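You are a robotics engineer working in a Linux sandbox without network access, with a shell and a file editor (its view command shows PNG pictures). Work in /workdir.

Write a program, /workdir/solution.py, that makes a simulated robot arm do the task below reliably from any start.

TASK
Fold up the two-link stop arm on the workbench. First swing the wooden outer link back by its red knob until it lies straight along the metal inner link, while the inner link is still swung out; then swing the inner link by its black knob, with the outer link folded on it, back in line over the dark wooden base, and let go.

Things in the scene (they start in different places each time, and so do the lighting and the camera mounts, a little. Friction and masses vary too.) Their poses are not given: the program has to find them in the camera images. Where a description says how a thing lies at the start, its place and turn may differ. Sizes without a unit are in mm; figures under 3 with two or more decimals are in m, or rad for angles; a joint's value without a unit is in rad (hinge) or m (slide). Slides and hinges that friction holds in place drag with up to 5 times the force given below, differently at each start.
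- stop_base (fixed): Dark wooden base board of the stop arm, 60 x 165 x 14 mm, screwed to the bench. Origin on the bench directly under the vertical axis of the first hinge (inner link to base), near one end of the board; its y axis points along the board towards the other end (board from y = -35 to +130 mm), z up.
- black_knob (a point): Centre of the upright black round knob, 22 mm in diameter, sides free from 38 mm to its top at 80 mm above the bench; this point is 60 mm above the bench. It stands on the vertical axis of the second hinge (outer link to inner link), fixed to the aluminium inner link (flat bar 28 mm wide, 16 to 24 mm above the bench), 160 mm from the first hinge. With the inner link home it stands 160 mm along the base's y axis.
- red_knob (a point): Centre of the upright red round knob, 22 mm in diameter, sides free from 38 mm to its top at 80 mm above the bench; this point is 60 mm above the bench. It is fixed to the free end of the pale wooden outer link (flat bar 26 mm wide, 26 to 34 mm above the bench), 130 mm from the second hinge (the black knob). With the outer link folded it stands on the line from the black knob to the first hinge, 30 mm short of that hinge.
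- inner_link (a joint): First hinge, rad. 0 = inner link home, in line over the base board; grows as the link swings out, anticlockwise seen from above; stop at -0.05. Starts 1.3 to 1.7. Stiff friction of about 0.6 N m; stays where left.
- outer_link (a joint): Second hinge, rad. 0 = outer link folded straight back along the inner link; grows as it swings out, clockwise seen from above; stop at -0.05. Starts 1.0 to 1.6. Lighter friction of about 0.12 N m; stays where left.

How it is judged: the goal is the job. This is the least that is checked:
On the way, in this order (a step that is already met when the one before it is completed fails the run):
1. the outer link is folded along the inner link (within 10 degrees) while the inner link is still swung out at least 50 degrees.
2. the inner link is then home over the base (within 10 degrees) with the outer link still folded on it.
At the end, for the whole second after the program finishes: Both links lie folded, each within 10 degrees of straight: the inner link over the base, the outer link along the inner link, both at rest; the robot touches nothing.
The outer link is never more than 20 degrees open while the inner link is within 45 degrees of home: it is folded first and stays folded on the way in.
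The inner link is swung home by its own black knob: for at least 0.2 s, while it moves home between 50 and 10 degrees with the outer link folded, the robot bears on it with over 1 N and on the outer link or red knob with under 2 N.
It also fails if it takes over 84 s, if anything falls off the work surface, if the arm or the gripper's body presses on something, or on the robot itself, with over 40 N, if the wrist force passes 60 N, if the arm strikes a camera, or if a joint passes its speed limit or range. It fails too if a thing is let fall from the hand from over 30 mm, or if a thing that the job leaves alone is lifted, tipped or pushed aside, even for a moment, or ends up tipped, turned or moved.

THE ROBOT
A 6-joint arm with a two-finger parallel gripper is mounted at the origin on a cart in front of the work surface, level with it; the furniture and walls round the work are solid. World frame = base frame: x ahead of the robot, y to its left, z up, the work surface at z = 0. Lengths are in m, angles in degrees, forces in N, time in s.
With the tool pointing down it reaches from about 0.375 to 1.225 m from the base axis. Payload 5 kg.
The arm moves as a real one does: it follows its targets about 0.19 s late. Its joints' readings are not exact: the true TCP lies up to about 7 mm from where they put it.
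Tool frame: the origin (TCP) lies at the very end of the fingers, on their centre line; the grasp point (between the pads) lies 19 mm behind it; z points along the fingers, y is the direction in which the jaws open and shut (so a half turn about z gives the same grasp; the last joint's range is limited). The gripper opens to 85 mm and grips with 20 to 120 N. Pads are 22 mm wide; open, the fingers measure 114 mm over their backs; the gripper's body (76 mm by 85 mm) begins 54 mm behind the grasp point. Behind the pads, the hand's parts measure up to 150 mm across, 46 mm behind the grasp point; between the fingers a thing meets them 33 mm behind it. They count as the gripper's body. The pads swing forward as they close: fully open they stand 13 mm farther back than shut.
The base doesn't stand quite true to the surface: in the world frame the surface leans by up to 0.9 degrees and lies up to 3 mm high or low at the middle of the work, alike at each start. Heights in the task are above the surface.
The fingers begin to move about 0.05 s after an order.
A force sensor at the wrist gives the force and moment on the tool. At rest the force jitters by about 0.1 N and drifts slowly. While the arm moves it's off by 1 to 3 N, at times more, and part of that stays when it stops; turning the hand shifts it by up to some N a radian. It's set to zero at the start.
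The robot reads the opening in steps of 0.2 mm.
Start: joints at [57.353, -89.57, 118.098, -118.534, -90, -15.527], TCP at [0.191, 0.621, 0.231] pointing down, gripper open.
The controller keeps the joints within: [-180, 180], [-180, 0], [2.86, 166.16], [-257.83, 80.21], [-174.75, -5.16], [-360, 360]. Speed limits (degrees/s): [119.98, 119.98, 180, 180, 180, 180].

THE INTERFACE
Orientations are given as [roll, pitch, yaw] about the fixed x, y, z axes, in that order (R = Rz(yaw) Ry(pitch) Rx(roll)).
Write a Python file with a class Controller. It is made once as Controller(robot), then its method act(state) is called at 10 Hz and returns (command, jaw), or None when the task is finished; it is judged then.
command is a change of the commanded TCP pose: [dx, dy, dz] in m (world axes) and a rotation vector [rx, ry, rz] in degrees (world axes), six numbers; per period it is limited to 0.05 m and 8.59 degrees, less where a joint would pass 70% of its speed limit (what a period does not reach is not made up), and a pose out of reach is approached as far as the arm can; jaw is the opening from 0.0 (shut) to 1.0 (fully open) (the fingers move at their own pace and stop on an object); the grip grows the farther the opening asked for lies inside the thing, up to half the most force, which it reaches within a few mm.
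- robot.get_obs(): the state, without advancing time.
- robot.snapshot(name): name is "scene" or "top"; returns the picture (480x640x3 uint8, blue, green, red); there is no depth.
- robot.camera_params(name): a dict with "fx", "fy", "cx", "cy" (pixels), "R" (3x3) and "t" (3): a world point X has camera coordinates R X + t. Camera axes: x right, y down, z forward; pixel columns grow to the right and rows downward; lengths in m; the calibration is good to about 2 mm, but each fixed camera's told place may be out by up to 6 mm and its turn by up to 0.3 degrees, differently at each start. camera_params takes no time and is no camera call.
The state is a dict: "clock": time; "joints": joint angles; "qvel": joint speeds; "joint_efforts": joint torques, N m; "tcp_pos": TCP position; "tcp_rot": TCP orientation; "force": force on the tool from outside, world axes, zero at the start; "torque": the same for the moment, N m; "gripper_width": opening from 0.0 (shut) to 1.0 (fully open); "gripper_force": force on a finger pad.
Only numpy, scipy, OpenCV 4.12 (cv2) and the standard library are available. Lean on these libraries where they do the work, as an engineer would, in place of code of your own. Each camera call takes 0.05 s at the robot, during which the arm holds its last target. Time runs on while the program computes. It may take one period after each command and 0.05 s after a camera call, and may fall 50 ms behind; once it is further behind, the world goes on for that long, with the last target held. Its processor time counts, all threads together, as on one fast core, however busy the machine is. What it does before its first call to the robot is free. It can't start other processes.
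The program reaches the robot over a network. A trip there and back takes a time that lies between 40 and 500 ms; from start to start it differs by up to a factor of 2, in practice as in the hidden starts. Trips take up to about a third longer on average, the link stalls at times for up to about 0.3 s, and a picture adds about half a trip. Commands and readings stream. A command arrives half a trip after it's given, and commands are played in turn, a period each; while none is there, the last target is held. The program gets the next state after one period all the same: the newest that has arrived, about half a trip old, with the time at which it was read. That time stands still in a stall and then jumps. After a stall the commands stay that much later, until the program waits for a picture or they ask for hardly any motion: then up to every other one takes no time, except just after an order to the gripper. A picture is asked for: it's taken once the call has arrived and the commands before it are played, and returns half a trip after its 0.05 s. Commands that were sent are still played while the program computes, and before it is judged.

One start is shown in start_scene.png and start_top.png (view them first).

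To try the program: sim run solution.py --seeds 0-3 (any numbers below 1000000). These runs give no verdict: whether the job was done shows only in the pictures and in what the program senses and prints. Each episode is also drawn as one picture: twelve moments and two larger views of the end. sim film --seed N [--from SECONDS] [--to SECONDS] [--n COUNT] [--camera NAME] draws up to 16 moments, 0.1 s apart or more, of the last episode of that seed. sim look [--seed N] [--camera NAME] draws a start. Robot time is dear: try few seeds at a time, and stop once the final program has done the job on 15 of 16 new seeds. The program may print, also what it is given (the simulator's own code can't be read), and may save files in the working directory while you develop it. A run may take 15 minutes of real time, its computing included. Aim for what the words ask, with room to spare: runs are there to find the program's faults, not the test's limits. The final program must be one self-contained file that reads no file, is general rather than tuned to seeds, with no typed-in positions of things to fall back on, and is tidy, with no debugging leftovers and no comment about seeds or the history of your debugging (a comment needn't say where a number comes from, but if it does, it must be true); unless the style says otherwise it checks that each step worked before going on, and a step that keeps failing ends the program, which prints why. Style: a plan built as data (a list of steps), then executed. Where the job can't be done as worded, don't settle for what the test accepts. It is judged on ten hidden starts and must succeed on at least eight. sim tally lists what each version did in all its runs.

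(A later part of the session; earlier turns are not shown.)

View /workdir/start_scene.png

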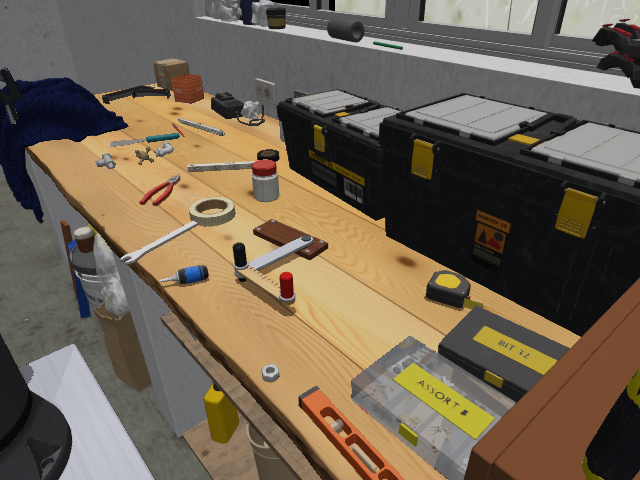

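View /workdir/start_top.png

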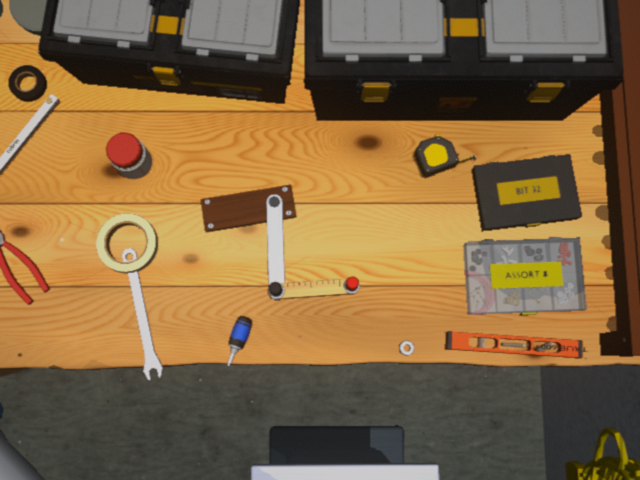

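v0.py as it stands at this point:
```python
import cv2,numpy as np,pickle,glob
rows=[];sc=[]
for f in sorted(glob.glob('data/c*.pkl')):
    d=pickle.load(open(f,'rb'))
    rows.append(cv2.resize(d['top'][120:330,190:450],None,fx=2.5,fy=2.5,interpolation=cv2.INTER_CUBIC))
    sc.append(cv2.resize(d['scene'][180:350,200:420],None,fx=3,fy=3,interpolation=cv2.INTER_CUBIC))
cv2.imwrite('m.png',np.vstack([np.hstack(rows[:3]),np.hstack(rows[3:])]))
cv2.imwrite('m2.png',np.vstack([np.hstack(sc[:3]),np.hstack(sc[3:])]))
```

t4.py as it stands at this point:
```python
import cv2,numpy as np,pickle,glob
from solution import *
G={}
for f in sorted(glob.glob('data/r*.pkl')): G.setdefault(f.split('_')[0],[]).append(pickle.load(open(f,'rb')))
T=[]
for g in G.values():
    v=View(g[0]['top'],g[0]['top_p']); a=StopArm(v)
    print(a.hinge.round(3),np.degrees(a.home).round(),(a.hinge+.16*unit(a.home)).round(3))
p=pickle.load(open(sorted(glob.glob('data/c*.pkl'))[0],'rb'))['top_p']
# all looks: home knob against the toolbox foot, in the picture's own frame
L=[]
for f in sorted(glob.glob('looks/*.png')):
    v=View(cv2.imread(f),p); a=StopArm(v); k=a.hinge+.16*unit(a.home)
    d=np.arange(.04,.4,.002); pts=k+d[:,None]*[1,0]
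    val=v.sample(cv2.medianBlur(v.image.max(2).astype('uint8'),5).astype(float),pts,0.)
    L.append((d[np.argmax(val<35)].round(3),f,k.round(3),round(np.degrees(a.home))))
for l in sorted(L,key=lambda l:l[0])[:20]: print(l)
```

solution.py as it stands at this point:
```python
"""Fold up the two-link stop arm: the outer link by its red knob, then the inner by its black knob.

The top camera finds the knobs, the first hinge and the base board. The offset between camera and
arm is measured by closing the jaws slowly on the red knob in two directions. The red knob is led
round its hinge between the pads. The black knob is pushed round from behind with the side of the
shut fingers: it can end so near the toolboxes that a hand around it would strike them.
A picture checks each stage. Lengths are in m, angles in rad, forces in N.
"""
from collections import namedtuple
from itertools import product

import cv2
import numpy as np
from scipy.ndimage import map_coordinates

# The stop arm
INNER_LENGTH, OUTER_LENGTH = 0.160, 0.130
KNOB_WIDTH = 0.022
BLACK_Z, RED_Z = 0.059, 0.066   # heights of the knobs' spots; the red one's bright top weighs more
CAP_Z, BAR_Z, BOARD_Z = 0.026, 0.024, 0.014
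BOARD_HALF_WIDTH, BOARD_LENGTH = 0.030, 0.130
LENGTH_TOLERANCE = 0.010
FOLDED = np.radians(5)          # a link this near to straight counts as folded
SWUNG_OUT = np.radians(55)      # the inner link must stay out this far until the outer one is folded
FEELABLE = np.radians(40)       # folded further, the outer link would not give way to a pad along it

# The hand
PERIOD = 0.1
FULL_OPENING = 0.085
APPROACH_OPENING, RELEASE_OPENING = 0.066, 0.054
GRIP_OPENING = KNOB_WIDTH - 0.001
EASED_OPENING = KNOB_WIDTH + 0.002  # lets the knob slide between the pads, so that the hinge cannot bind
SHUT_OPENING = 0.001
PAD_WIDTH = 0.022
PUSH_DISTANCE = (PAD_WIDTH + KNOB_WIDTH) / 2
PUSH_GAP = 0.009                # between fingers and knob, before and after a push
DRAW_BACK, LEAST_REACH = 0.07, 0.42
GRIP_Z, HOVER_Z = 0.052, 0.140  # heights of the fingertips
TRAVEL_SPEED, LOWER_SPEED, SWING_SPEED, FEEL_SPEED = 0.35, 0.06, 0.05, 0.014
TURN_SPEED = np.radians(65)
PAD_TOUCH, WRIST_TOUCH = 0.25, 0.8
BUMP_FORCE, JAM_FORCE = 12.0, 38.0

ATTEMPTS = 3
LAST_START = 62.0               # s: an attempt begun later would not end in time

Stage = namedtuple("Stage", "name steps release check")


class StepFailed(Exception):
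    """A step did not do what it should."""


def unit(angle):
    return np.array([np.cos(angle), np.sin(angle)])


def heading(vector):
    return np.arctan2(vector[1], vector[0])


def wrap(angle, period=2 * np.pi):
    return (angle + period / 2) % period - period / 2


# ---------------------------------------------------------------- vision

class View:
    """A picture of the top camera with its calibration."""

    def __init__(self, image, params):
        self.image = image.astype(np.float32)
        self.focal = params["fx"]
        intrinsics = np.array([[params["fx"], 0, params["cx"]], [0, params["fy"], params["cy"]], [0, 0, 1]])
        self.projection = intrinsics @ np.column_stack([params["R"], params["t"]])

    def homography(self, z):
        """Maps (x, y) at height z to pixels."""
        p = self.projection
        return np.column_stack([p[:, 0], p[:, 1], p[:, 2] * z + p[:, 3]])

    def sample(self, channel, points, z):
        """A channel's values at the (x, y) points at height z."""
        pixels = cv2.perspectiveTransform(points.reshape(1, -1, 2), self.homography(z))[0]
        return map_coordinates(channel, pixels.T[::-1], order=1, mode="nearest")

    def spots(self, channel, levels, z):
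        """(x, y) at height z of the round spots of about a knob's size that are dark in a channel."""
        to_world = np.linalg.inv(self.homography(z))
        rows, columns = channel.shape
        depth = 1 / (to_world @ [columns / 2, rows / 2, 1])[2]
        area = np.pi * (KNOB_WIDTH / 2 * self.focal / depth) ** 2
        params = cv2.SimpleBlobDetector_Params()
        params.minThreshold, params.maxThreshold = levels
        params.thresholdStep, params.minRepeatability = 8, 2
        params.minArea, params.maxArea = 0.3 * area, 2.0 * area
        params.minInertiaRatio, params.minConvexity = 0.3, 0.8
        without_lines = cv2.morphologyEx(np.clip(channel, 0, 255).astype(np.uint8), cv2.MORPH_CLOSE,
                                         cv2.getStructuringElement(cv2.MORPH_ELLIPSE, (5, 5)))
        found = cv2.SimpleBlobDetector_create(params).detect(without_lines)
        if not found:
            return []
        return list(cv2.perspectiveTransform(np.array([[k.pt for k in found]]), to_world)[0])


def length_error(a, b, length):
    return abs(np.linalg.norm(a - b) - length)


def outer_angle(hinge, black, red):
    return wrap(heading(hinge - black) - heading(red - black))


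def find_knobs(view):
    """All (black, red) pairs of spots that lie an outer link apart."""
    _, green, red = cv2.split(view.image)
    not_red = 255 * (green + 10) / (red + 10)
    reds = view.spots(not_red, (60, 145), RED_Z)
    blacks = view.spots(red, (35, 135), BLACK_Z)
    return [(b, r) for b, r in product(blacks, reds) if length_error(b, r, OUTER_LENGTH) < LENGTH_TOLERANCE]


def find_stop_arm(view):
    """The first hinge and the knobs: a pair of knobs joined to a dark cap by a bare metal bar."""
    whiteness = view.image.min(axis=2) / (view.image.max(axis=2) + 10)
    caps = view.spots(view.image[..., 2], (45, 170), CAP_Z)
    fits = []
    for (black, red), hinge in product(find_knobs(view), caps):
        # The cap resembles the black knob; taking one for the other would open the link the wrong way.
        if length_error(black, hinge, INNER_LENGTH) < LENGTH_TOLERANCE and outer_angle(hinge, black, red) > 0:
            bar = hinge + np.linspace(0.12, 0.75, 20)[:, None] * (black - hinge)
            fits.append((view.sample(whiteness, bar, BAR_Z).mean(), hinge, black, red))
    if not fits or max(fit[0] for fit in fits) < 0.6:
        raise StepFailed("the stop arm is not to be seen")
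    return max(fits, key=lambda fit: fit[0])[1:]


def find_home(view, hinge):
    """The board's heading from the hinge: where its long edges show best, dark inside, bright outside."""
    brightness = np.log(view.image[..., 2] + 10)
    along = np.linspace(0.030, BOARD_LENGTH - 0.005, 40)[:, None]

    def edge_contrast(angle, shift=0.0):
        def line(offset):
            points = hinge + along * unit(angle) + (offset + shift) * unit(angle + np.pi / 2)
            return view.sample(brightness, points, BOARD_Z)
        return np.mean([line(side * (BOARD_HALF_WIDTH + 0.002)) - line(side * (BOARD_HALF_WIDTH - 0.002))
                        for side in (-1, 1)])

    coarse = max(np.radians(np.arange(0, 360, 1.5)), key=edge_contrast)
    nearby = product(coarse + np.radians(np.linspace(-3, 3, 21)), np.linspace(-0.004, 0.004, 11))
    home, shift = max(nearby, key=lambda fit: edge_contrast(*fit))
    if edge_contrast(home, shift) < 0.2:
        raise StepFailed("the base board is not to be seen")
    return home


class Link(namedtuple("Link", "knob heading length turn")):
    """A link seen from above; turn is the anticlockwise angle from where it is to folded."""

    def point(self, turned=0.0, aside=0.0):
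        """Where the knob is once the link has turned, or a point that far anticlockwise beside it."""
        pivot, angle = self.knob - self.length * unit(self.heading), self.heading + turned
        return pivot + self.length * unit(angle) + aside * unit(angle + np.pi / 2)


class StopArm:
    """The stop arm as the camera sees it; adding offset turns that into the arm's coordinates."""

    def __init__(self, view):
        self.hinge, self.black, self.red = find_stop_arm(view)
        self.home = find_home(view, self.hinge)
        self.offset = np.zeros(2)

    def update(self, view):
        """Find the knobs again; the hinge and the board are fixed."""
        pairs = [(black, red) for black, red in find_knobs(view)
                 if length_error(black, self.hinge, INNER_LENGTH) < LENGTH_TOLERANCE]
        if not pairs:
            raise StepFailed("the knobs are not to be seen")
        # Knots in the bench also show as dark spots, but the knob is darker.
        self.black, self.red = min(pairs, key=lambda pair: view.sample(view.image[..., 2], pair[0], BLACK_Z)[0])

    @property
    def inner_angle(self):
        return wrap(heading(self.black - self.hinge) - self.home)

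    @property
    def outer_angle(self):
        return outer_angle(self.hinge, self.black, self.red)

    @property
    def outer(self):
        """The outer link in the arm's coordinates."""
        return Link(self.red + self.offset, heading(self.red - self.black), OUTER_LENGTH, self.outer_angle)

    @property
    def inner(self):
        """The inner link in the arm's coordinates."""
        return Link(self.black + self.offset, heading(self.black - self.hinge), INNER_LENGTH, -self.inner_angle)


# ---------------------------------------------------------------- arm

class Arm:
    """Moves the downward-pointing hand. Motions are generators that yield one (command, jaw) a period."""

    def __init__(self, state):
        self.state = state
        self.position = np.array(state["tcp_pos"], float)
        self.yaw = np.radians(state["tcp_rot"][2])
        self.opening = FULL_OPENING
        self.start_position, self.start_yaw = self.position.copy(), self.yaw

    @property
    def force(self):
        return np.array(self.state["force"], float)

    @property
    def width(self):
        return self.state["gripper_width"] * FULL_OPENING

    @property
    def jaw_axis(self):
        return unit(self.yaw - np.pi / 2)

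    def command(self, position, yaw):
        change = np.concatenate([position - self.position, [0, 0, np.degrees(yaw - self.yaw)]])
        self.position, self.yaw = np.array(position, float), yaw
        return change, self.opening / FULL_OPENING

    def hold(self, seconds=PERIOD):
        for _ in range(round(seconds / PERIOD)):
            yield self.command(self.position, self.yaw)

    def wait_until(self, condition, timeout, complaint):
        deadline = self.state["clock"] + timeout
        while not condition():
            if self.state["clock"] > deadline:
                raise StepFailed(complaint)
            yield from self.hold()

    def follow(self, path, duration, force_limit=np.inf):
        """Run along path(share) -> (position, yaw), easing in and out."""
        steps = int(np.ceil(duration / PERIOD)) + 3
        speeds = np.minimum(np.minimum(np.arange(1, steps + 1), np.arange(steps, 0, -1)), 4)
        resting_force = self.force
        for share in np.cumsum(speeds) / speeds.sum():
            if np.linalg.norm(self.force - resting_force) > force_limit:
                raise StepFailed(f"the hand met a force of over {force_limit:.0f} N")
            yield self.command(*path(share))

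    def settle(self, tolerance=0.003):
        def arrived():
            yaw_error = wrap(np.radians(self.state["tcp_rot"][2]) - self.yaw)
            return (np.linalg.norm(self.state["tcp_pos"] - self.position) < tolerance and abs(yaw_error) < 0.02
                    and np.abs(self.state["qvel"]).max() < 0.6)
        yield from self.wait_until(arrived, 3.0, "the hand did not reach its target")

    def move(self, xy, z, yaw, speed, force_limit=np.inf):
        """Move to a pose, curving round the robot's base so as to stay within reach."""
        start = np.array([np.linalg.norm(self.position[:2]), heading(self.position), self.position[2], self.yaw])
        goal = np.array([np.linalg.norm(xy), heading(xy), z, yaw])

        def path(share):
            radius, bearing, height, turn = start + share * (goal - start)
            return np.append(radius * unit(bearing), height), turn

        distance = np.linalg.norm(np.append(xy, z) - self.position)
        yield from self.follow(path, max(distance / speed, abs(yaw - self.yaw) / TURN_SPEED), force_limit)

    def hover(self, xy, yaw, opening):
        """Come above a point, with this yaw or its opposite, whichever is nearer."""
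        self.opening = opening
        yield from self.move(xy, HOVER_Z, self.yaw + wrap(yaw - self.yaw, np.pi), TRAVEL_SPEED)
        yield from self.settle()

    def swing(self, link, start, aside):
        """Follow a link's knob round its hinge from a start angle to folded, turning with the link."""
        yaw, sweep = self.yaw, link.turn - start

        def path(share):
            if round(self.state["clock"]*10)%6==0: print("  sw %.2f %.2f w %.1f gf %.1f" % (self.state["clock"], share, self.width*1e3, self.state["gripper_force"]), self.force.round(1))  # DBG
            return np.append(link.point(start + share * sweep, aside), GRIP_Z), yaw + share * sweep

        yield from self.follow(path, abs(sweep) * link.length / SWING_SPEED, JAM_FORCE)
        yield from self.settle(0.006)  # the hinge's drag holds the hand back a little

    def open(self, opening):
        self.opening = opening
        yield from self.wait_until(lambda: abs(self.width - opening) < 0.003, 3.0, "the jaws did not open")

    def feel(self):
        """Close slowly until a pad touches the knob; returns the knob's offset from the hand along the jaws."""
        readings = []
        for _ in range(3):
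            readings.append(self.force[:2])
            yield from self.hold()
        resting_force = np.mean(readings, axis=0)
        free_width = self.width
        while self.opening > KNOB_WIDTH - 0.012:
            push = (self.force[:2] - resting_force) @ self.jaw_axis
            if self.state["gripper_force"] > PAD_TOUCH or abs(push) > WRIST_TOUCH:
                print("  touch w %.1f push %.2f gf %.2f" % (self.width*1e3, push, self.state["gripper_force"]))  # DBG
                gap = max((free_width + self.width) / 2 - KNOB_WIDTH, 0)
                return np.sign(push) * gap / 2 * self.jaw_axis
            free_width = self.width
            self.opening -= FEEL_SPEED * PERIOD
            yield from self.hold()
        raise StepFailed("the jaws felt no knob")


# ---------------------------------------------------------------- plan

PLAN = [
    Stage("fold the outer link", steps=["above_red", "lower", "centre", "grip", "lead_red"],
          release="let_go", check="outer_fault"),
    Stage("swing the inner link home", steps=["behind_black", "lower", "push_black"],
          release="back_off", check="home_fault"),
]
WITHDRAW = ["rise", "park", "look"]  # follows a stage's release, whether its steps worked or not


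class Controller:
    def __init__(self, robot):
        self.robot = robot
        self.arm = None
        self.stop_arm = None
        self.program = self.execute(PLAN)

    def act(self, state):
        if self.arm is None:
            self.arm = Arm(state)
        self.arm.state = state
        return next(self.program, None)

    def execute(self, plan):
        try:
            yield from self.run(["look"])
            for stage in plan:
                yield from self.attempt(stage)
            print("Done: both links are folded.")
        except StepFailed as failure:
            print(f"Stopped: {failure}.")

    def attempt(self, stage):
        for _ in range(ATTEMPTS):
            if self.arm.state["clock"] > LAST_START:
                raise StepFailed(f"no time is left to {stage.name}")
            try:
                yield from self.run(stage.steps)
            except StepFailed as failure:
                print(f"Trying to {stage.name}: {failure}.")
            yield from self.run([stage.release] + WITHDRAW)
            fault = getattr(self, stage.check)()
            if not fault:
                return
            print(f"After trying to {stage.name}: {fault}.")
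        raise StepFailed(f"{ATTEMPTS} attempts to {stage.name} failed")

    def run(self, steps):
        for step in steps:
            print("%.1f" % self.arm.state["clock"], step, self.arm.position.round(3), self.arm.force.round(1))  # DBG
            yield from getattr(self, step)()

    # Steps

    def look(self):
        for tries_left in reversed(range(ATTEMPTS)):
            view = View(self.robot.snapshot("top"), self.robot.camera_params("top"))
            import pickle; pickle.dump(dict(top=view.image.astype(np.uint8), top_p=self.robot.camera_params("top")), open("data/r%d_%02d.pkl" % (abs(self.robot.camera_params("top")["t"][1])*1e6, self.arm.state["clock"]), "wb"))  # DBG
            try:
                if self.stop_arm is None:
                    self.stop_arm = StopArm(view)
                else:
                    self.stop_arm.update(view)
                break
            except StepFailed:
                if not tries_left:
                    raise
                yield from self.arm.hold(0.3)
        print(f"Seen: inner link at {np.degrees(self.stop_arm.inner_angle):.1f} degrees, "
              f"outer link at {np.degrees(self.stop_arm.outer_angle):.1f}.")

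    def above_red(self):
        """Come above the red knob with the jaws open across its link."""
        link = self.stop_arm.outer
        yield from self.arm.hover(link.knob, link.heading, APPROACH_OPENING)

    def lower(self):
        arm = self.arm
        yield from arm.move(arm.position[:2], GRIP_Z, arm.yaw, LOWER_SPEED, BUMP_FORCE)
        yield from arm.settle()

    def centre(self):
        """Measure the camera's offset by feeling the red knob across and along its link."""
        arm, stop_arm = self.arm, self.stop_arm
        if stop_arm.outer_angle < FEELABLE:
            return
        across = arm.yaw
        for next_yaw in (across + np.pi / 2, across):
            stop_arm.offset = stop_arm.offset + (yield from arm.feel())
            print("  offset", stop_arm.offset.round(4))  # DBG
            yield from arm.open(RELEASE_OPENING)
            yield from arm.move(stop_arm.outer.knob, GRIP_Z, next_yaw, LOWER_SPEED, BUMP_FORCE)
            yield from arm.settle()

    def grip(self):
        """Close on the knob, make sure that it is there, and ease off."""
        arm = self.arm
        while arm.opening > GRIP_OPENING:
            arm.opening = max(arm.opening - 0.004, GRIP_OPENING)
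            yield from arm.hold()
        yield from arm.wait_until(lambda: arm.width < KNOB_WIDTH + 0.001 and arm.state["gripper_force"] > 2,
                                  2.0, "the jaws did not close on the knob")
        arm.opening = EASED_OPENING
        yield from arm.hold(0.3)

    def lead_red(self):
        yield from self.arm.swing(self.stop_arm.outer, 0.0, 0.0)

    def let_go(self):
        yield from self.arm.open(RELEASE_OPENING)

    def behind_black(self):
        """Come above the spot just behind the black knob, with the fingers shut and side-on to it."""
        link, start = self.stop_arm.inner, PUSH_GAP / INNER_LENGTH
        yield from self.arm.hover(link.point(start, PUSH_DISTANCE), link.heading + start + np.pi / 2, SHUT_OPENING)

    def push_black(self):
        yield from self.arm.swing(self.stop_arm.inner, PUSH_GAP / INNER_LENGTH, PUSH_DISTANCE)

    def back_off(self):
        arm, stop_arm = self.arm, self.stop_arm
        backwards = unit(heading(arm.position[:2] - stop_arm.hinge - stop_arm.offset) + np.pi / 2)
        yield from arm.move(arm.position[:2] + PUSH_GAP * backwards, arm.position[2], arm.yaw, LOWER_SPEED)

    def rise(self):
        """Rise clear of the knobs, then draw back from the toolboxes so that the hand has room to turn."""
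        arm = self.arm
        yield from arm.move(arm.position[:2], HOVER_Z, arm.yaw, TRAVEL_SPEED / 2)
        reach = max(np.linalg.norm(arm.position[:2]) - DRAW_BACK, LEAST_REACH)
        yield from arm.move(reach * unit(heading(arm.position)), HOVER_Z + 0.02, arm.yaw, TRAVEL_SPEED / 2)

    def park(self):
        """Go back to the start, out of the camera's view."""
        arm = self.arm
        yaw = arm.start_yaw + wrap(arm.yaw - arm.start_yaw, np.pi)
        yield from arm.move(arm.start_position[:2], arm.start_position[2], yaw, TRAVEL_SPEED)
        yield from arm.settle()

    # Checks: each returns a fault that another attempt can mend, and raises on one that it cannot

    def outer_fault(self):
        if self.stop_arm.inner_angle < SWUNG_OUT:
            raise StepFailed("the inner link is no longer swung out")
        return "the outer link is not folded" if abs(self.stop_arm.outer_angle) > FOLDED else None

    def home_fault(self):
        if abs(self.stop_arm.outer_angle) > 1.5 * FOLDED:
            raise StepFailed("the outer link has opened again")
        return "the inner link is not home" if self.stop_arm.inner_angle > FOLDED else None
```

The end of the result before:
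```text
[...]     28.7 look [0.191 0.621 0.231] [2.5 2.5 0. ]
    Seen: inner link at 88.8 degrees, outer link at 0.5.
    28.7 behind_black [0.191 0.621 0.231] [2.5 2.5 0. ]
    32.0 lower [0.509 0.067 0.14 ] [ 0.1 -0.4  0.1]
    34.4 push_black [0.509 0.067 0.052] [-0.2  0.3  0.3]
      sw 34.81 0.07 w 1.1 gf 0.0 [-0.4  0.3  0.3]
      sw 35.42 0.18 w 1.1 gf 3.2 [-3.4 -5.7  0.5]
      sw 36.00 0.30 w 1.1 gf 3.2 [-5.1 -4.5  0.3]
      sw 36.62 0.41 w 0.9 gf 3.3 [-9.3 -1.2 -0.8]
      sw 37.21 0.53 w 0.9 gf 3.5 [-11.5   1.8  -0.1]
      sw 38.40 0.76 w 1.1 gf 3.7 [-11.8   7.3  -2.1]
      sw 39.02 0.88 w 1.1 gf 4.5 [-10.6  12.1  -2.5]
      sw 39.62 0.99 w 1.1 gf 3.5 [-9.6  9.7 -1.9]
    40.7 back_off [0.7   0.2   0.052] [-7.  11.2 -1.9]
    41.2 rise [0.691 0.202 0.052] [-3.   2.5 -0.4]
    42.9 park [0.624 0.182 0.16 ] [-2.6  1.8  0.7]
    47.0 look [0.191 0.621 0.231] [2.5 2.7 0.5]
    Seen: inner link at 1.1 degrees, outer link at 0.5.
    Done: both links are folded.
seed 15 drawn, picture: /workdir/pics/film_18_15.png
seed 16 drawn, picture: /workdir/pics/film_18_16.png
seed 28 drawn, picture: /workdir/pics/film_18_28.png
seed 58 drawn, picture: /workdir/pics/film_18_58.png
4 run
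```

```bash
cd /workdir; cat > t5.py <<'E'
import cv2,numpy as np,pickle,glob,os
G={}
for f in sorted(glob.glob('data/r*.pkl')): G.setdefault(f.split('_')[0],[]).append(f)
T=[]
for g in sorted(G.values(),key=lambda g:os.path.getmtime(g[0]))[-4:]:
    a,b=[pickle.load(open(f,'rb'))['top'] for f in (g[0],max(g,key=os.path.getmtime))]
    T.append(np.hstack([b,cv2.convertScaleAbs(cv2.absdiff(a,b),alpha=3)])[40:400])
cv2.imwrite('m.png',np.vstack(T))
E
python3 t5.py; sim film --seed 58 --from 37 --to 44.5 --n 6 --camera scene
```

View /workdir/m.png

```text
picture: /workdir/pics/part_1_58.png
```

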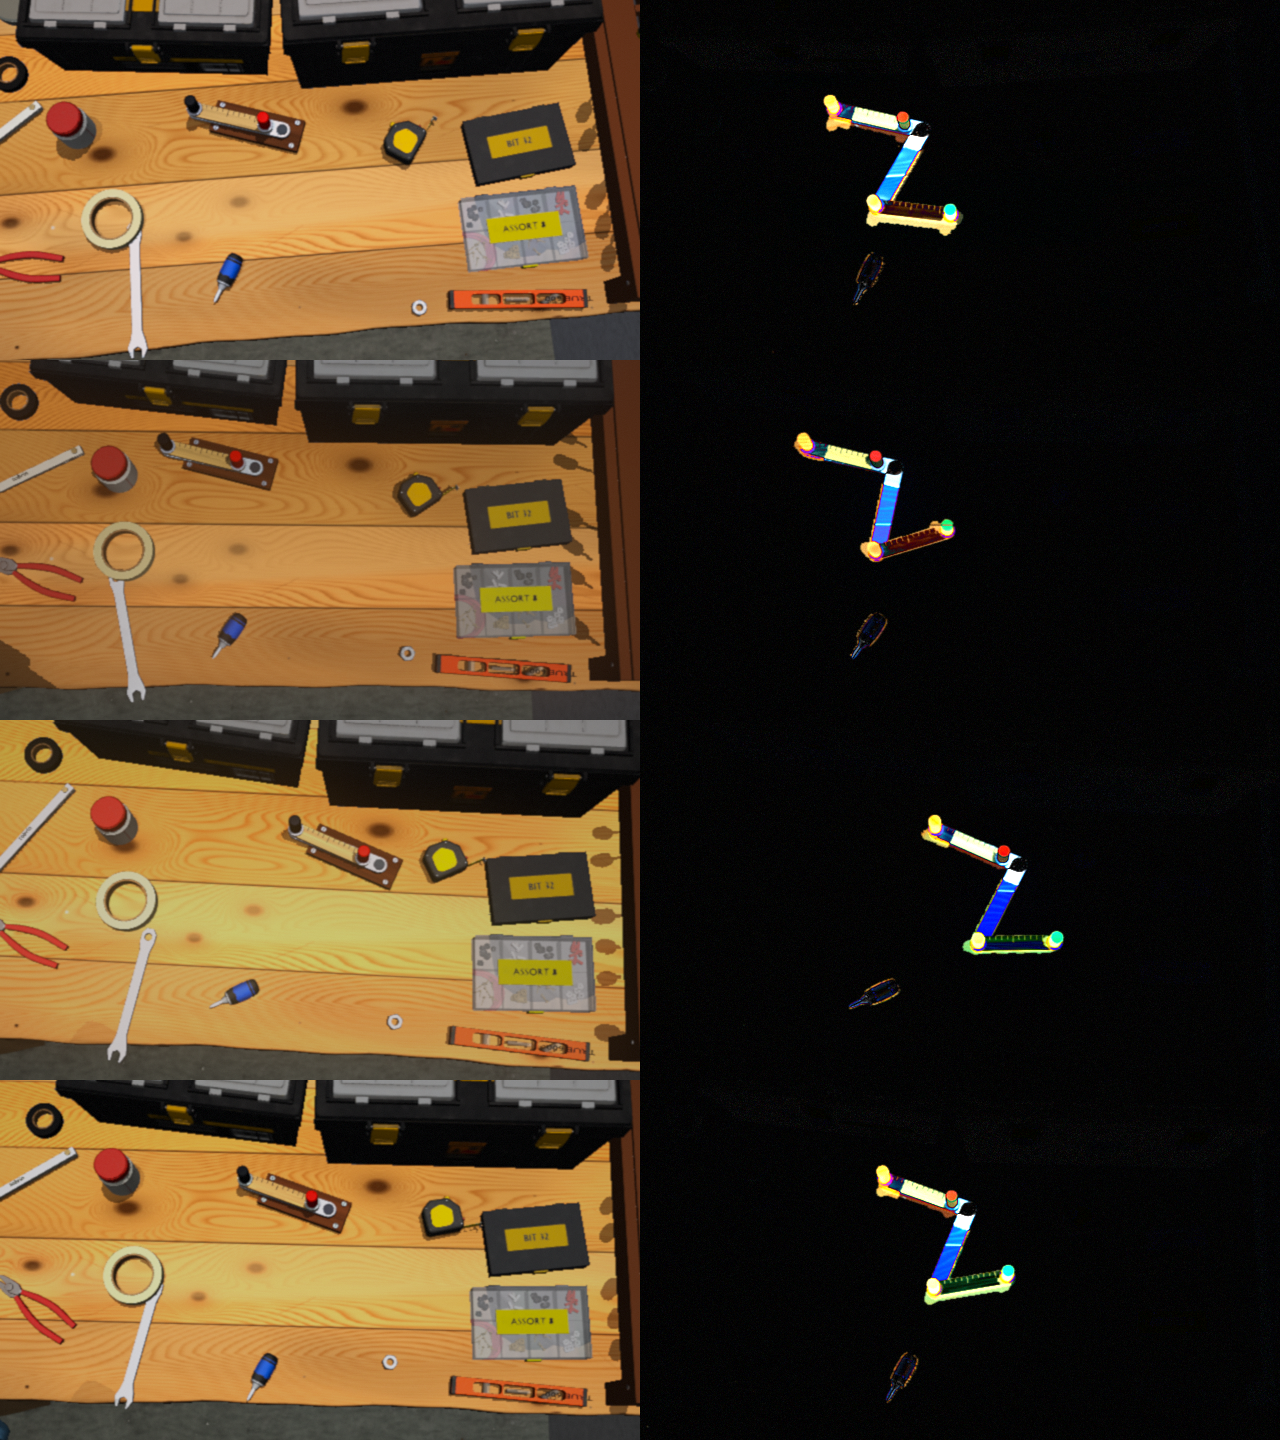

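```bash
cd /workdir; python3 - <<'E'
s=open('solution.py').read()
def rep(a,b):
    global s
    assert s.count(a)>=1,a
    s=s.replace(a,b)
s="\n".join(l for l in s.split("\n") if "# DBG" not in l)
rep("LAST_START = 62.0               # s: an attempt begun later would not end in time","TIME_LIMIT = 84.0")
rep('"name steps release check")','"name steps release check seconds")  # seconds: the time that an attempt needs')
rep('check="outer_fault")','check="outer_fault", seconds=35)')
rep('check="home_fault")','check="home_fault", seconds=22)')
rep('self.arm.state["clock"] > LAST_START','self.arm.state["clock"] + stage.seconds > TIME_LIMIT')
rep("12.0, 38.0","12.0, 42.0")
open('solution.py','w').write(s)
# variant whose first swing of each link stops 25 % short
t=s.replace("        yaw, sweep = self.yaw, link.turn - start\n","        yaw, sweep = self.yaw, link.turn - start\n        if abs(sweep)>.8: sweep*=.75\n")
open('retry_test.py','w').write(t)
E
cat > t6.py <<'E'
import cv2,numpy as np,pickle,glob
from solution import *
p=pickle.load(open(sorted(glob.glob('data/c*.pkl'))[0],'rb'))['top_p']
L=[]
for f in sorted(glob.glob('looks/*.png')):
    im=cv2.imread(f); v=View(im,p); a=StopArm(v)
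    m=((v.image[...,1]<.45*v.image[...,2])&(v.image[...,2]>100)).astype('uint8'); m=cv2.morphologyEx(m,cv2.MORPH_OPEN,np.ones((17,17),'uint8'))[80:260,:220]
    ys,xs=np.nonzero(m)
    j=cv2.perspectiveTransform(np.array([[[xs.mean(),ys.mean()+80]]]),np.linalg.inv(v.homography(.084)))[0,0]
    d=min(np.linalg.norm(j-a.hinge-.16*unit(a.home+q)) for q in np.linspace(0,1.5,30))
    L.append((round(d,3),f,j.round(3),a.hinge.round(3)))
for l in sorted(L,key=lambda l:l[0])[:6]: print(l)
E
python3 t6.py; sim run retry_test.py --seeds 3; cat solution.py
```

```text
(np.float64(0.081), 'looks/78.png', array([0.7 , 0.36]), array([0.655, 0.136]))
(np.float64(0.084), 'looks/58.png', array([0.743, 0.388]), array([0.737, 0.145]))
(np.float64(0.093), 'looks/12.png', array([0.73 , 0.379]), array([0.676, 0.14 ]))
(np.float64(0.1), 'looks/82.png', array([0.683, 0.383]), array([0.663, 0.125]))
(np.float64(0.101), 'looks/41.png', array([0.721, 0.392]), array([0.669, 0.14 ]))
(np.float64(0.102), 'looks/13.png', array([0.761, 0.34 ]), array([0.748, 0.1  ]))
seed 3: ran (74.13 s, 0.08 s of it while the program computed)
  peaks (forces smoothed over 0.04 s; joint_speed as a share of its limit): {'wrist_N': 10.43, 'joint_speed': 0.36}
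  printed:
    Seen: inner link at 76.2 degrees, outer link at 71.9.
    Seen: inner link at 76.7 degrees, outer link at 18.4.
    After trying to fold the outer link: the outer link is not folded.
    Seen: inner link at 76.7 degrees, outer link at 0.5.
    Seen: inner link at 21.4 degrees, outer link at 0.3.
    After trying to swing the inner link home: the inner link is not home.
    Seen: inner link at 0.9 degrees, outer link at 0.5.
    Done: both links are folded.
seed 3 drawn, picture: /workdir/pics/film_19_3.png
1 run
"""Fold up the two-link stop arm: the outer link by its red knob, then the inner by its black knob.

The top camera finds the knobs, the first hinge and the base board. The offset between camera and
arm is measured by closing the jaws slowly on the red knob in two directions. The red knob is led
round its hinge between the pads. The black knob is pushed round from behind with the side of the
shut fingers: it can end so near the toolboxes that a hand around it would strike them.
A picture checks each stage. Lengths are in m, angles in rad, forces in N.
"""
from collections import namedtuple
from itertools import product

import cv2
import numpy as np
from scipy.ndimage import map_coordinates

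# The stop arm
INNER_LENGTH, OUTER_LENGTH = 0.160, 0.130
KNOB_WIDTH = 0.022
BLACK_Z, RED_Z = 0.059, 0.066   # heights of the knobs' spots; the red one's bright top weighs more
CAP_Z, BAR_Z, BOARD_Z = 0.026, 0.024, 0.014
BOARD_HALF_WIDTH, BOARD_LENGTH = 0.030, 0.130
LENGTH_TOLERANCE = 0.010
FOLDED = np.radians(5)          # a link this near to straight counts as folded
SWUNG_OUT = np.radians(55)      # the inner link must stay out this far until the outer one is folded
FEELABLE = np.radians(40)       # folded further, the outer link would not give way to a pad along it

# The hand
PERIOD = 0.1
FULL_OPENING = 0.085
APPROACH_OPENING, RELEASE_OPENING = 0.066, 0.054
GRIP_OPENING = KNOB_WIDTH - 0.001
EASED_OPENING = KNOB_WIDTH + 0.002  # lets the knob slide between the pads, so that the hinge cannot bind
SHUT_OPENING = 0.001
PAD_WIDTH = 0.022
PUSH_DISTANCE = (PAD_WIDTH + KNOB_WIDTH) / 2
PUSH_GAP = 0.009                # between fingers and knob, before and after a push
DRAW_BACK, LEAST_REACH = 0.07, 0.42
GRIP_Z, HOVER_Z = 0.052, 0.140  # heights of the fingertips
TRAVEL_SPEED, LOWER_SPEED, SWING_SPEED, FEEL_SPEED = 0.35, 0.06, 0.05, 0.014
TURN_SPEED = np.radians(65)
PAD_TOUCH, WRIST_TOUCH = 0.25, 0.8
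BUMP_FORCE, JAM_FORCE = 12.0, 42.0

ATTEMPTS = 3
TIME_LIMIT = 84.0

Stage = namedtuple("Stage", "name steps release check seconds")  # seconds: the time that an attempt needs


class StepFailed(Exception):
    """A step did not do what it should."""


def unit(angle):
    return np.array([np.cos(angle), np.sin(angle)])


def heading(vector):
    return np.arctan2(vector[1], vector[0])


def wrap(angle, period=2 * np.pi):
    return (angle + period / 2) % period - period / 2


# ---------------------------------------------------------------- vision

class View:
    """A picture of the top camera with its calibration."""

    def __init__(self, image, params):
        self.image = image.astype(np.float32)
        self.focal = params["fx"]
        intrinsics = np.array([[params["fx"], 0, params["cx"]], [0, params["fy"], params["cy"]], [0, 0, 1]])
        self.projection = intrinsics @ np.column_stack([params["R"], params["t"]])

    def homography(self, z):
        """Maps (x, y) at height z to pixels."""
        p = self.projection
        return np.column_stack([p[:, 0], p[:, 1], p[:, 2] * z + p[:, 3]])

    def sample(self, channel, points, z):
        """A channel's values at the (x, y) points at height z."""
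        pixels = cv2.perspectiveTransform(points.reshape(1, -1, 2), self.homography(z))[0]
        return map_coordinates(channel, pixels.T[::-1], order=1, mode="nearest")

    def spots(self, channel, levels, z):
        """(x, y) at height z of the round spots of about a knob's size that are dark in a channel."""
        to_world = np.linalg.inv(self.homography(z))
        rows, columns = channel.shape
        depth = 1 / (to_world @ [columns / 2, rows / 2, 1])[2]
        area = np.pi * (KNOB_WIDTH / 2 * self.focal / depth) ** 2
        params = cv2.SimpleBlobDetector_Params()
        params.minThreshold, params.maxThreshold = levels
        params.thresholdStep, params.minRepeatability = 8, 2
        params.minArea, params.maxArea = 0.3 * area, 2.0 * area
        params.minInertiaRatio, params.minConvexity = 0.3, 0.8
        without_lines = cv2.morphologyEx(np.clip(channel, 0, 255).astype(np.uint8), cv2.MORPH_CLOSE,
                                         cv2.getStructuringElement(cv2.MORPH_ELLIPSE, (5, 5)))
        found = cv2.SimpleBlobDetector_create(params).detect(without_lines)
        if not found:
            return []
        return list(cv2.perspectiveTransform(np.array([[k.pt for k in found]]), to_world)[0])


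def length_error(a, b, length):
    return abs(np.linalg.norm(a - b) - length)


def outer_angle(hinge, black, red):
    return wrap(heading(hinge - black) - heading(red - black))


def find_knobs(view):
    """All (black, red) pairs of spots that lie an outer link apart."""
    _, green, red = cv2.split(view.image)
    not_red = 255 * (green + 10) / (red + 10)
    reds = view.spots(not_red, (60, 145), RED_Z)
    blacks = view.spots(red, (35, 135), BLACK_Z)
    return [(b, r) for b, r in product(blacks, reds) if length_error(b, r, OUTER_LENGTH) < LENGTH_TOLERANCE]


def find_stop_arm(view):
    """The first hinge and the knobs: a pair of knobs joined to a dark cap by a bare metal bar."""
    whiteness = view.image.min(axis=2) / (view.image.max(axis=2) + 10)
    caps = view.spots(view.image[..., 2], (45, 170), CAP_Z)
    fits = []
    for (black, red), hinge in product(find_knobs(view), caps):
        # The cap resembles the black knob; taking one for the other would open the link the wrong way.
        if length_error(black, hinge, INNER_LENGTH) < LENGTH_TOLERANCE and outer_angle(hinge, black, red) > 0:
            bar = hinge + np.linspace(0.12, 0.75, 20)[:, None] * (black - hinge)
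            fits.append((view.sample(whiteness, bar, BAR_Z).mean(), hinge, black, red))
    if not fits or max(fit[0] for fit in fits) < 0.6:
        raise StepFailed("the stop arm is not to be seen")
    return max(fits, key=lambda fit: fit[0])[1:]


def find_home(view, hinge):
    """The board's heading from the hinge: where its long edges show best, dark inside, bright outside."""
    brightness = np.log(view.image[..., 2] + 10)
    along = np.linspace(0.030, BOARD_LENGTH - 0.005, 40)[:, None]

    def edge_contrast(angle, shift=0.0):
        def line(offset):
            points = hinge + along * unit(angle) + (offset + shift) * unit(angle + np.pi / 2)
            return view.sample(brightness, points, BOARD_Z)
        return np.mean([line(side * (BOARD_HALF_WIDTH + 0.002)) - line(side * (BOARD_HALF_WIDTH - 0.002))
                        for side in (-1, 1)])

    coarse = max(np.radians(np.arange(0, 360, 1.5)), key=edge_contrast)
    nearby = product(coarse + np.radians(np.linspace(-3, 3, 21)), np.linspace(-0.004, 0.004, 11))
    home, shift = max(nearby, key=lambda fit: edge_contrast(*fit))
    if edge_contrast(home, shift) < 0.2:
        raise StepFailed("the base board is not to be seen")
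    return home


class Link(namedtuple("Link", "knob heading length turn")):
    """A link seen from above; turn is the anticlockwise angle from where it is to folded."""

    def point(self, turned=0.0, aside=0.0):
        """Where the knob is once the link has turned, or a point that far anticlockwise beside it."""
        pivot, angle = self.knob - self.length * unit(self.heading), self.heading + turned
        return pivot + self.length * unit(angle) + aside * unit(angle + np.pi / 2)


class StopArm:
    """The stop arm as the camera sees it; adding offset turns that into the arm's coordinates."""

    def __init__(self, view):
        self.hinge, self.black, self.red = find_stop_arm(view)
        self.home = find_home(view, self.hinge)
        self.offset = np.zeros(2)

    def update(self, view):
        """Find the knobs again; the hinge and the board are fixed."""
        pairs = [(black, red) for black, red in find_knobs(view)
                 if length_error(black, self.hinge, INNER_LENGTH) < LENGTH_TOLERANCE]
        if not pairs:
            raise StepFailed("the knobs are not to be seen")
        # Knots in the bench also show as dark spots, but the knob is darker.
        self.black, self.red = min(pairs, key=lambda pair: view.sample(view.image[..., 2], pair[0], BLACK_Z)[0])

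    @property
    def inner_angle(self):
        return wrap(heading(self.black - self.hinge) - self.home)

    @property
    def outer_angle(self):
        return outer_angle(self.hinge, self.black, self.red)

    @property
    def outer(self):
        """The outer link in the arm's coordinates."""
        return Link(self.red + self.offset, heading(self.red - self.black), OUTER_LENGTH, self.outer_angle)

    @property
    def inner(self):
        """The inner link in the arm's coordinates."""
        return Link(self.black + self.offset, heading(self.black - self.hinge), INNER_LENGTH, -self.inner_angle)


# ---------------------------------------------------------------- arm

class Arm:
    """Moves the downward-pointing hand. Motions are generators that yield one (command, jaw) a period."""

    def __init__(self, state):
        self.state = state
        self.position = np.array(state["tcp_pos"], float)
        self.yaw = np.radians(state["tcp_rot"][2])
        self.opening = FULL_OPENING
        self.start_position, self.start_yaw = self.position.copy(), self.yaw

    @property
    def force(self):
        return np.array(self.state["force"], float)

    @property
    def width(self):
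        return self.state["gripper_width"] * FULL_OPENING

    @property
    def jaw_axis(self):
        return unit(self.yaw - np.pi / 2)

    def command(self, position, yaw):
        change = np.concatenate([position - self.position, [0, 0, np.degrees(yaw - self.yaw)]])
        self.position, self.yaw = np.array(position, float), yaw
        return change, self.opening / FULL_OPENING

    def hold(self, seconds=PERIOD):
        for _ in range(round(seconds / PERIOD)):
            yield self.command(self.position, self.yaw)

    def wait_until(self, condition, timeout, complaint):
        deadline = self.state["clock"] + timeout
        while not condition():
            if self.state["clock"] > deadline:
                raise StepFailed(complaint)
            yield from self.hold()

    def follow(self, path, duration, force_limit=np.inf):
        """Run along path(share) -> (position, yaw), easing in and out."""
        steps = int(np.ceil(duration / PERIOD)) + 3
        speeds = np.minimum(np.minimum(np.arange(1, steps + 1), np.arange(steps, 0, -1)), 4)
        resting_force = self.force
        for share in np.cumsum(speeds) / speeds.sum():
            if np.linalg.norm(self.force - resting_force) > force_limit:
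                raise StepFailed(f"the hand met a force of over {force_limit:.0f} N")
            yield self.command(*path(share))

    def settle(self, tolerance=0.003):
        def arrived():
            yaw_error = wrap(np.radians(self.state["tcp_rot"][2]) - self.yaw)
            return (np.linalg.norm(self.state["tcp_pos"] - self.position) < tolerance and abs(yaw_error) < 0.02
                    and np.abs(self.state["qvel"]).max() < 0.6)
        yield from self.wait_until(arrived, 3.0, "the hand did not reach its target")

    def move(self, xy, z, yaw, speed, force_limit=np.inf):
        """Move to a pose, curving round the robot's base so as to stay within reach."""
        start = np.array([np.linalg.norm(self.position[:2]), heading(self.position), self.position[2], self.yaw])
        goal = np.array([np.linalg.norm(xy), heading(xy), z, yaw])

        def path(share):
            radius, bearing, height, turn = start + share * (goal - start)
            return np.append(radius * unit(bearing), height), turn

        distance = np.linalg.norm(np.append(xy, z) - self.position)
        yield from self.follow(path, max(distance / speed, abs(yaw - self.yaw) / TURN_SPEED), force_limit)

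    def hover(self, xy, yaw, opening):
        """Come above a point, with this yaw or its opposite, whichever is nearer."""
        self.opening = opening
        yield from self.move(xy, HOVER_Z, self.yaw + wrap(yaw - self.yaw, np.pi), TRAVEL_SPEED)
        yield from self.settle()

    def swing(self, link, start, aside):
        """Follow a link's knob round its hinge from a start angle to folded, turning with the link."""
        yaw, sweep = self.yaw, link.turn - start

        def path(share):
            return np.append(link.point(start + share * sweep, aside), GRIP_Z), yaw + share * sweep

        yield from self.follow(path, abs(sweep) * link.length / SWING_SPEED, JAM_FORCE)
        yield from self.settle(0.006)  # the hinge's drag holds the hand back a little

    def open(self, opening):
        self.opening = opening
        yield from self.wait_until(lambda: abs(self.width - opening) < 0.003, 3.0, "the jaws did not open")

    def feel(self):
        """Close slowly until a pad touches the knob; returns the knob's offset from the hand along the jaws."""
        readings = []
        for _ in range(3):
            readings.append(self.force[:2])
            yield from self.hold()
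        resting_force = np.mean(readings, axis=0)
        free_width = self.width
        while self.opening > KNOB_WIDTH - 0.012:
            push = (self.force[:2] - resting_force) @ self.jaw_axis
            if self.state["gripper_force"] > PAD_TOUCH or abs(push) > WRIST_TOUCH:
                gap = max((free_width + self.width) / 2 - KNOB_WIDTH, 0)
                return np.sign(push) * gap / 2 * self.jaw_axis
            free_width = self.width
            self.opening -= FEEL_SPEED * PERIOD
            yield from self.hold()
        raise StepFailed("the jaws felt no knob")


# ---------------------------------------------------------------- plan

PLAN = [
    Stage("fold the outer link", steps=["above_red", "lower", "centre", "grip", "lead_red"],
          release="let_go", check="outer_fault", seconds=35),
    Stage("swing the inner link home", steps=["behind_black", "lower", "push_black"],
          release="back_off", check="home_fault", seconds=22),
]
WITHDRAW = ["rise", "park", "look"]  # follows a stage's release, whether its steps worked or not


class Controller:
    def __init__(self, robot):
        self.robot = robot
        self.arm = None
        self.stop_arm = None
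        self.program = self.execute(PLAN)

    def act(self, state):
        if self.arm is None:
            self.arm = Arm(state)
        self.arm.state = state
        return next(self.program, None)

    def execute(self, plan):
        try:
            yield from self.run(["look"])
            for stage in plan:
                yield from self.attempt(stage)
            print("Done: both links are folded.")
        except StepFailed as failure:
            print(f"Stopped: {failure}.")

    def attempt(self, stage):
        for _ in range(ATTEMPTS):
            if self.arm.state["clock"] + stage.seconds > TIME_LIMIT:
                raise StepFailed(f"no time is left to {stage.name}")
            try:
                yield from self.run(stage.steps)
            except StepFailed as failure:
                print(f"Trying to {stage.name}: {failure}.")
            yield from self.run([stage.release] + WITHDRAW)
            fault = getattr(self, stage.check)()
            if not fault:
                return
            print(f"After trying to {stage.name}: {fault}.")
        raise StepFailed(f"{ATTEMPTS} attempts to {stage.name} failed")

    def run(self, steps):
        for step in steps:
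            yield from getattr(self, step)()

    # Steps

    def look(self):
        for tries_left in reversed(range(ATTEMPTS)):
            view = View(self.robot.snapshot("top"), self.robot.camera_params("top"))
            try:
                if self.stop_arm is None:
                    self.stop_arm = StopArm(view)
                else:
                    self.stop_arm.update(view)
                break
            except StepFailed:
                if not tries_left:
                    raise
                yield from self.arm.hold(0.3)
        print(f"Seen: inner link at {np.degrees(self.stop_arm.inner_angle):.1f} degrees, "
              f"outer link at {np.degrees(self.stop_arm.outer_angle):.1f}.")

    def above_red(self):
        """Come above the red knob with the jaws open across its link."""
        link = self.stop_arm.outer
        yield from self.arm.hover(link.knob, link.heading, APPROACH_OPENING)

    def lower(self):
        arm = self.arm
        yield from arm.move(arm.position[:2], GRIP_Z, arm.yaw, LOWER_SPEED, BUMP_FORCE)
        yield from arm.settle()

    def centre(self):
        """Measure the camera's offset by feeling the red knob across and along its link."""
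        arm, stop_arm = self.arm, self.stop_arm
        if stop_arm.outer_angle < FEELABLE:
            return
        across = arm.yaw
        for next_yaw in (across + np.pi / 2, across):
            stop_arm.offset = stop_arm.offset + (yield from arm.feel())
            yield from arm.open(RELEASE_OPENING)
            yield from arm.move(stop_arm.outer.knob, GRIP_Z, next_yaw, LOWER_SPEED, BUMP_FORCE)
            yield from arm.settle()

    def grip(self):
        """Close on the knob, make sure that it is there, and ease off."""
        arm = self.arm
        while arm.opening > GRIP_OPENING:
            arm.opening = max(arm.opening - 0.004, GRIP_OPENING)
            yield from arm.hold()
        yield from arm.wait_until(lambda: arm.width < KNOB_WIDTH + 0.001 and arm.state["gripper_force"] > 2,
                                  2.0, "the jaws did not close on the knob")
        arm.opening = EASED_OPENING
        yield from arm.hold(0.3)

    def lead_red(self):
        yield from self.arm.swing(self.stop_arm.outer, 0.0, 0.0)

    def let_go(self):
        yield from self.arm.open(RELEASE_OPENING)

    def behind_black(self):
        """Come above the spot just behind the black knob, with the fingers shut and side-on to it."""
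        link, start = self.stop_arm.inner, PUSH_GAP / INNER_LENGTH
        yield from self.arm.hover(link.point(start, PUSH_DISTANCE), link.heading + start + np.pi / 2, SHUT_OPENING)

    def push_black(self):
        yield from self.arm.swing(self.stop_arm.inner, PUSH_GAP / INNER_LENGTH, PUSH_DISTANCE)

    def back_off(self):
        arm, stop_arm = self.arm, self.stop_arm
        backwards = unit(heading(arm.position[:2] - stop_arm.hinge - stop_arm.offset) + np.pi / 2)
        yield from arm.move(arm.position[:2] + PUSH_GAP * backwards, arm.position[2], arm.yaw, LOWER_SPEED)

    def rise(self):
        """Rise clear of the knobs, then draw back from the toolboxes so that the hand has room to turn."""
        arm = self.arm
        yield from arm.move(arm.position[:2], HOVER_Z, arm.yaw, TRAVEL_SPEED / 2)
        reach = max(np.linalg.norm(arm.position[:2]) - DRAW_BACK, LEAST_REACH)
        yield from arm.move(reach * unit(heading(arm.position)), HOVER_Z + 0.02, arm.yaw, TRAVEL_SPEED / 2)

    def park(self):
        """Go back to the start, out of the camera's view."""
        arm = self.arm
        yaw = arm.start_yaw + wrap(arm.yaw - arm.start_yaw, np.pi)
        yield from arm.move(arm.start_position[:2], arm.start_position[2], yaw, TRAVEL_SPEED)
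        yield from arm.settle()

    # Checks: each returns a fault that another attempt can mend, and raises on one that it cannot

    def outer_fault(self):
        if self.stop_arm.inner_angle < SWUNG_OUT:
            raise StepFailed("the inner link is no longer swung out")
        return "the outer link is not folded" if abs(self.stop_arm.outer_angle) > FOLDED else None

    def home_fault(self):
        if abs(self.stop_arm.outer_angle) > 1.5 * FOLDED:
            raise StepFailed("the outer link has opened again")
        return "the inner link is not home" if self.stop_arm.inner_angle > FOLDED else None
```

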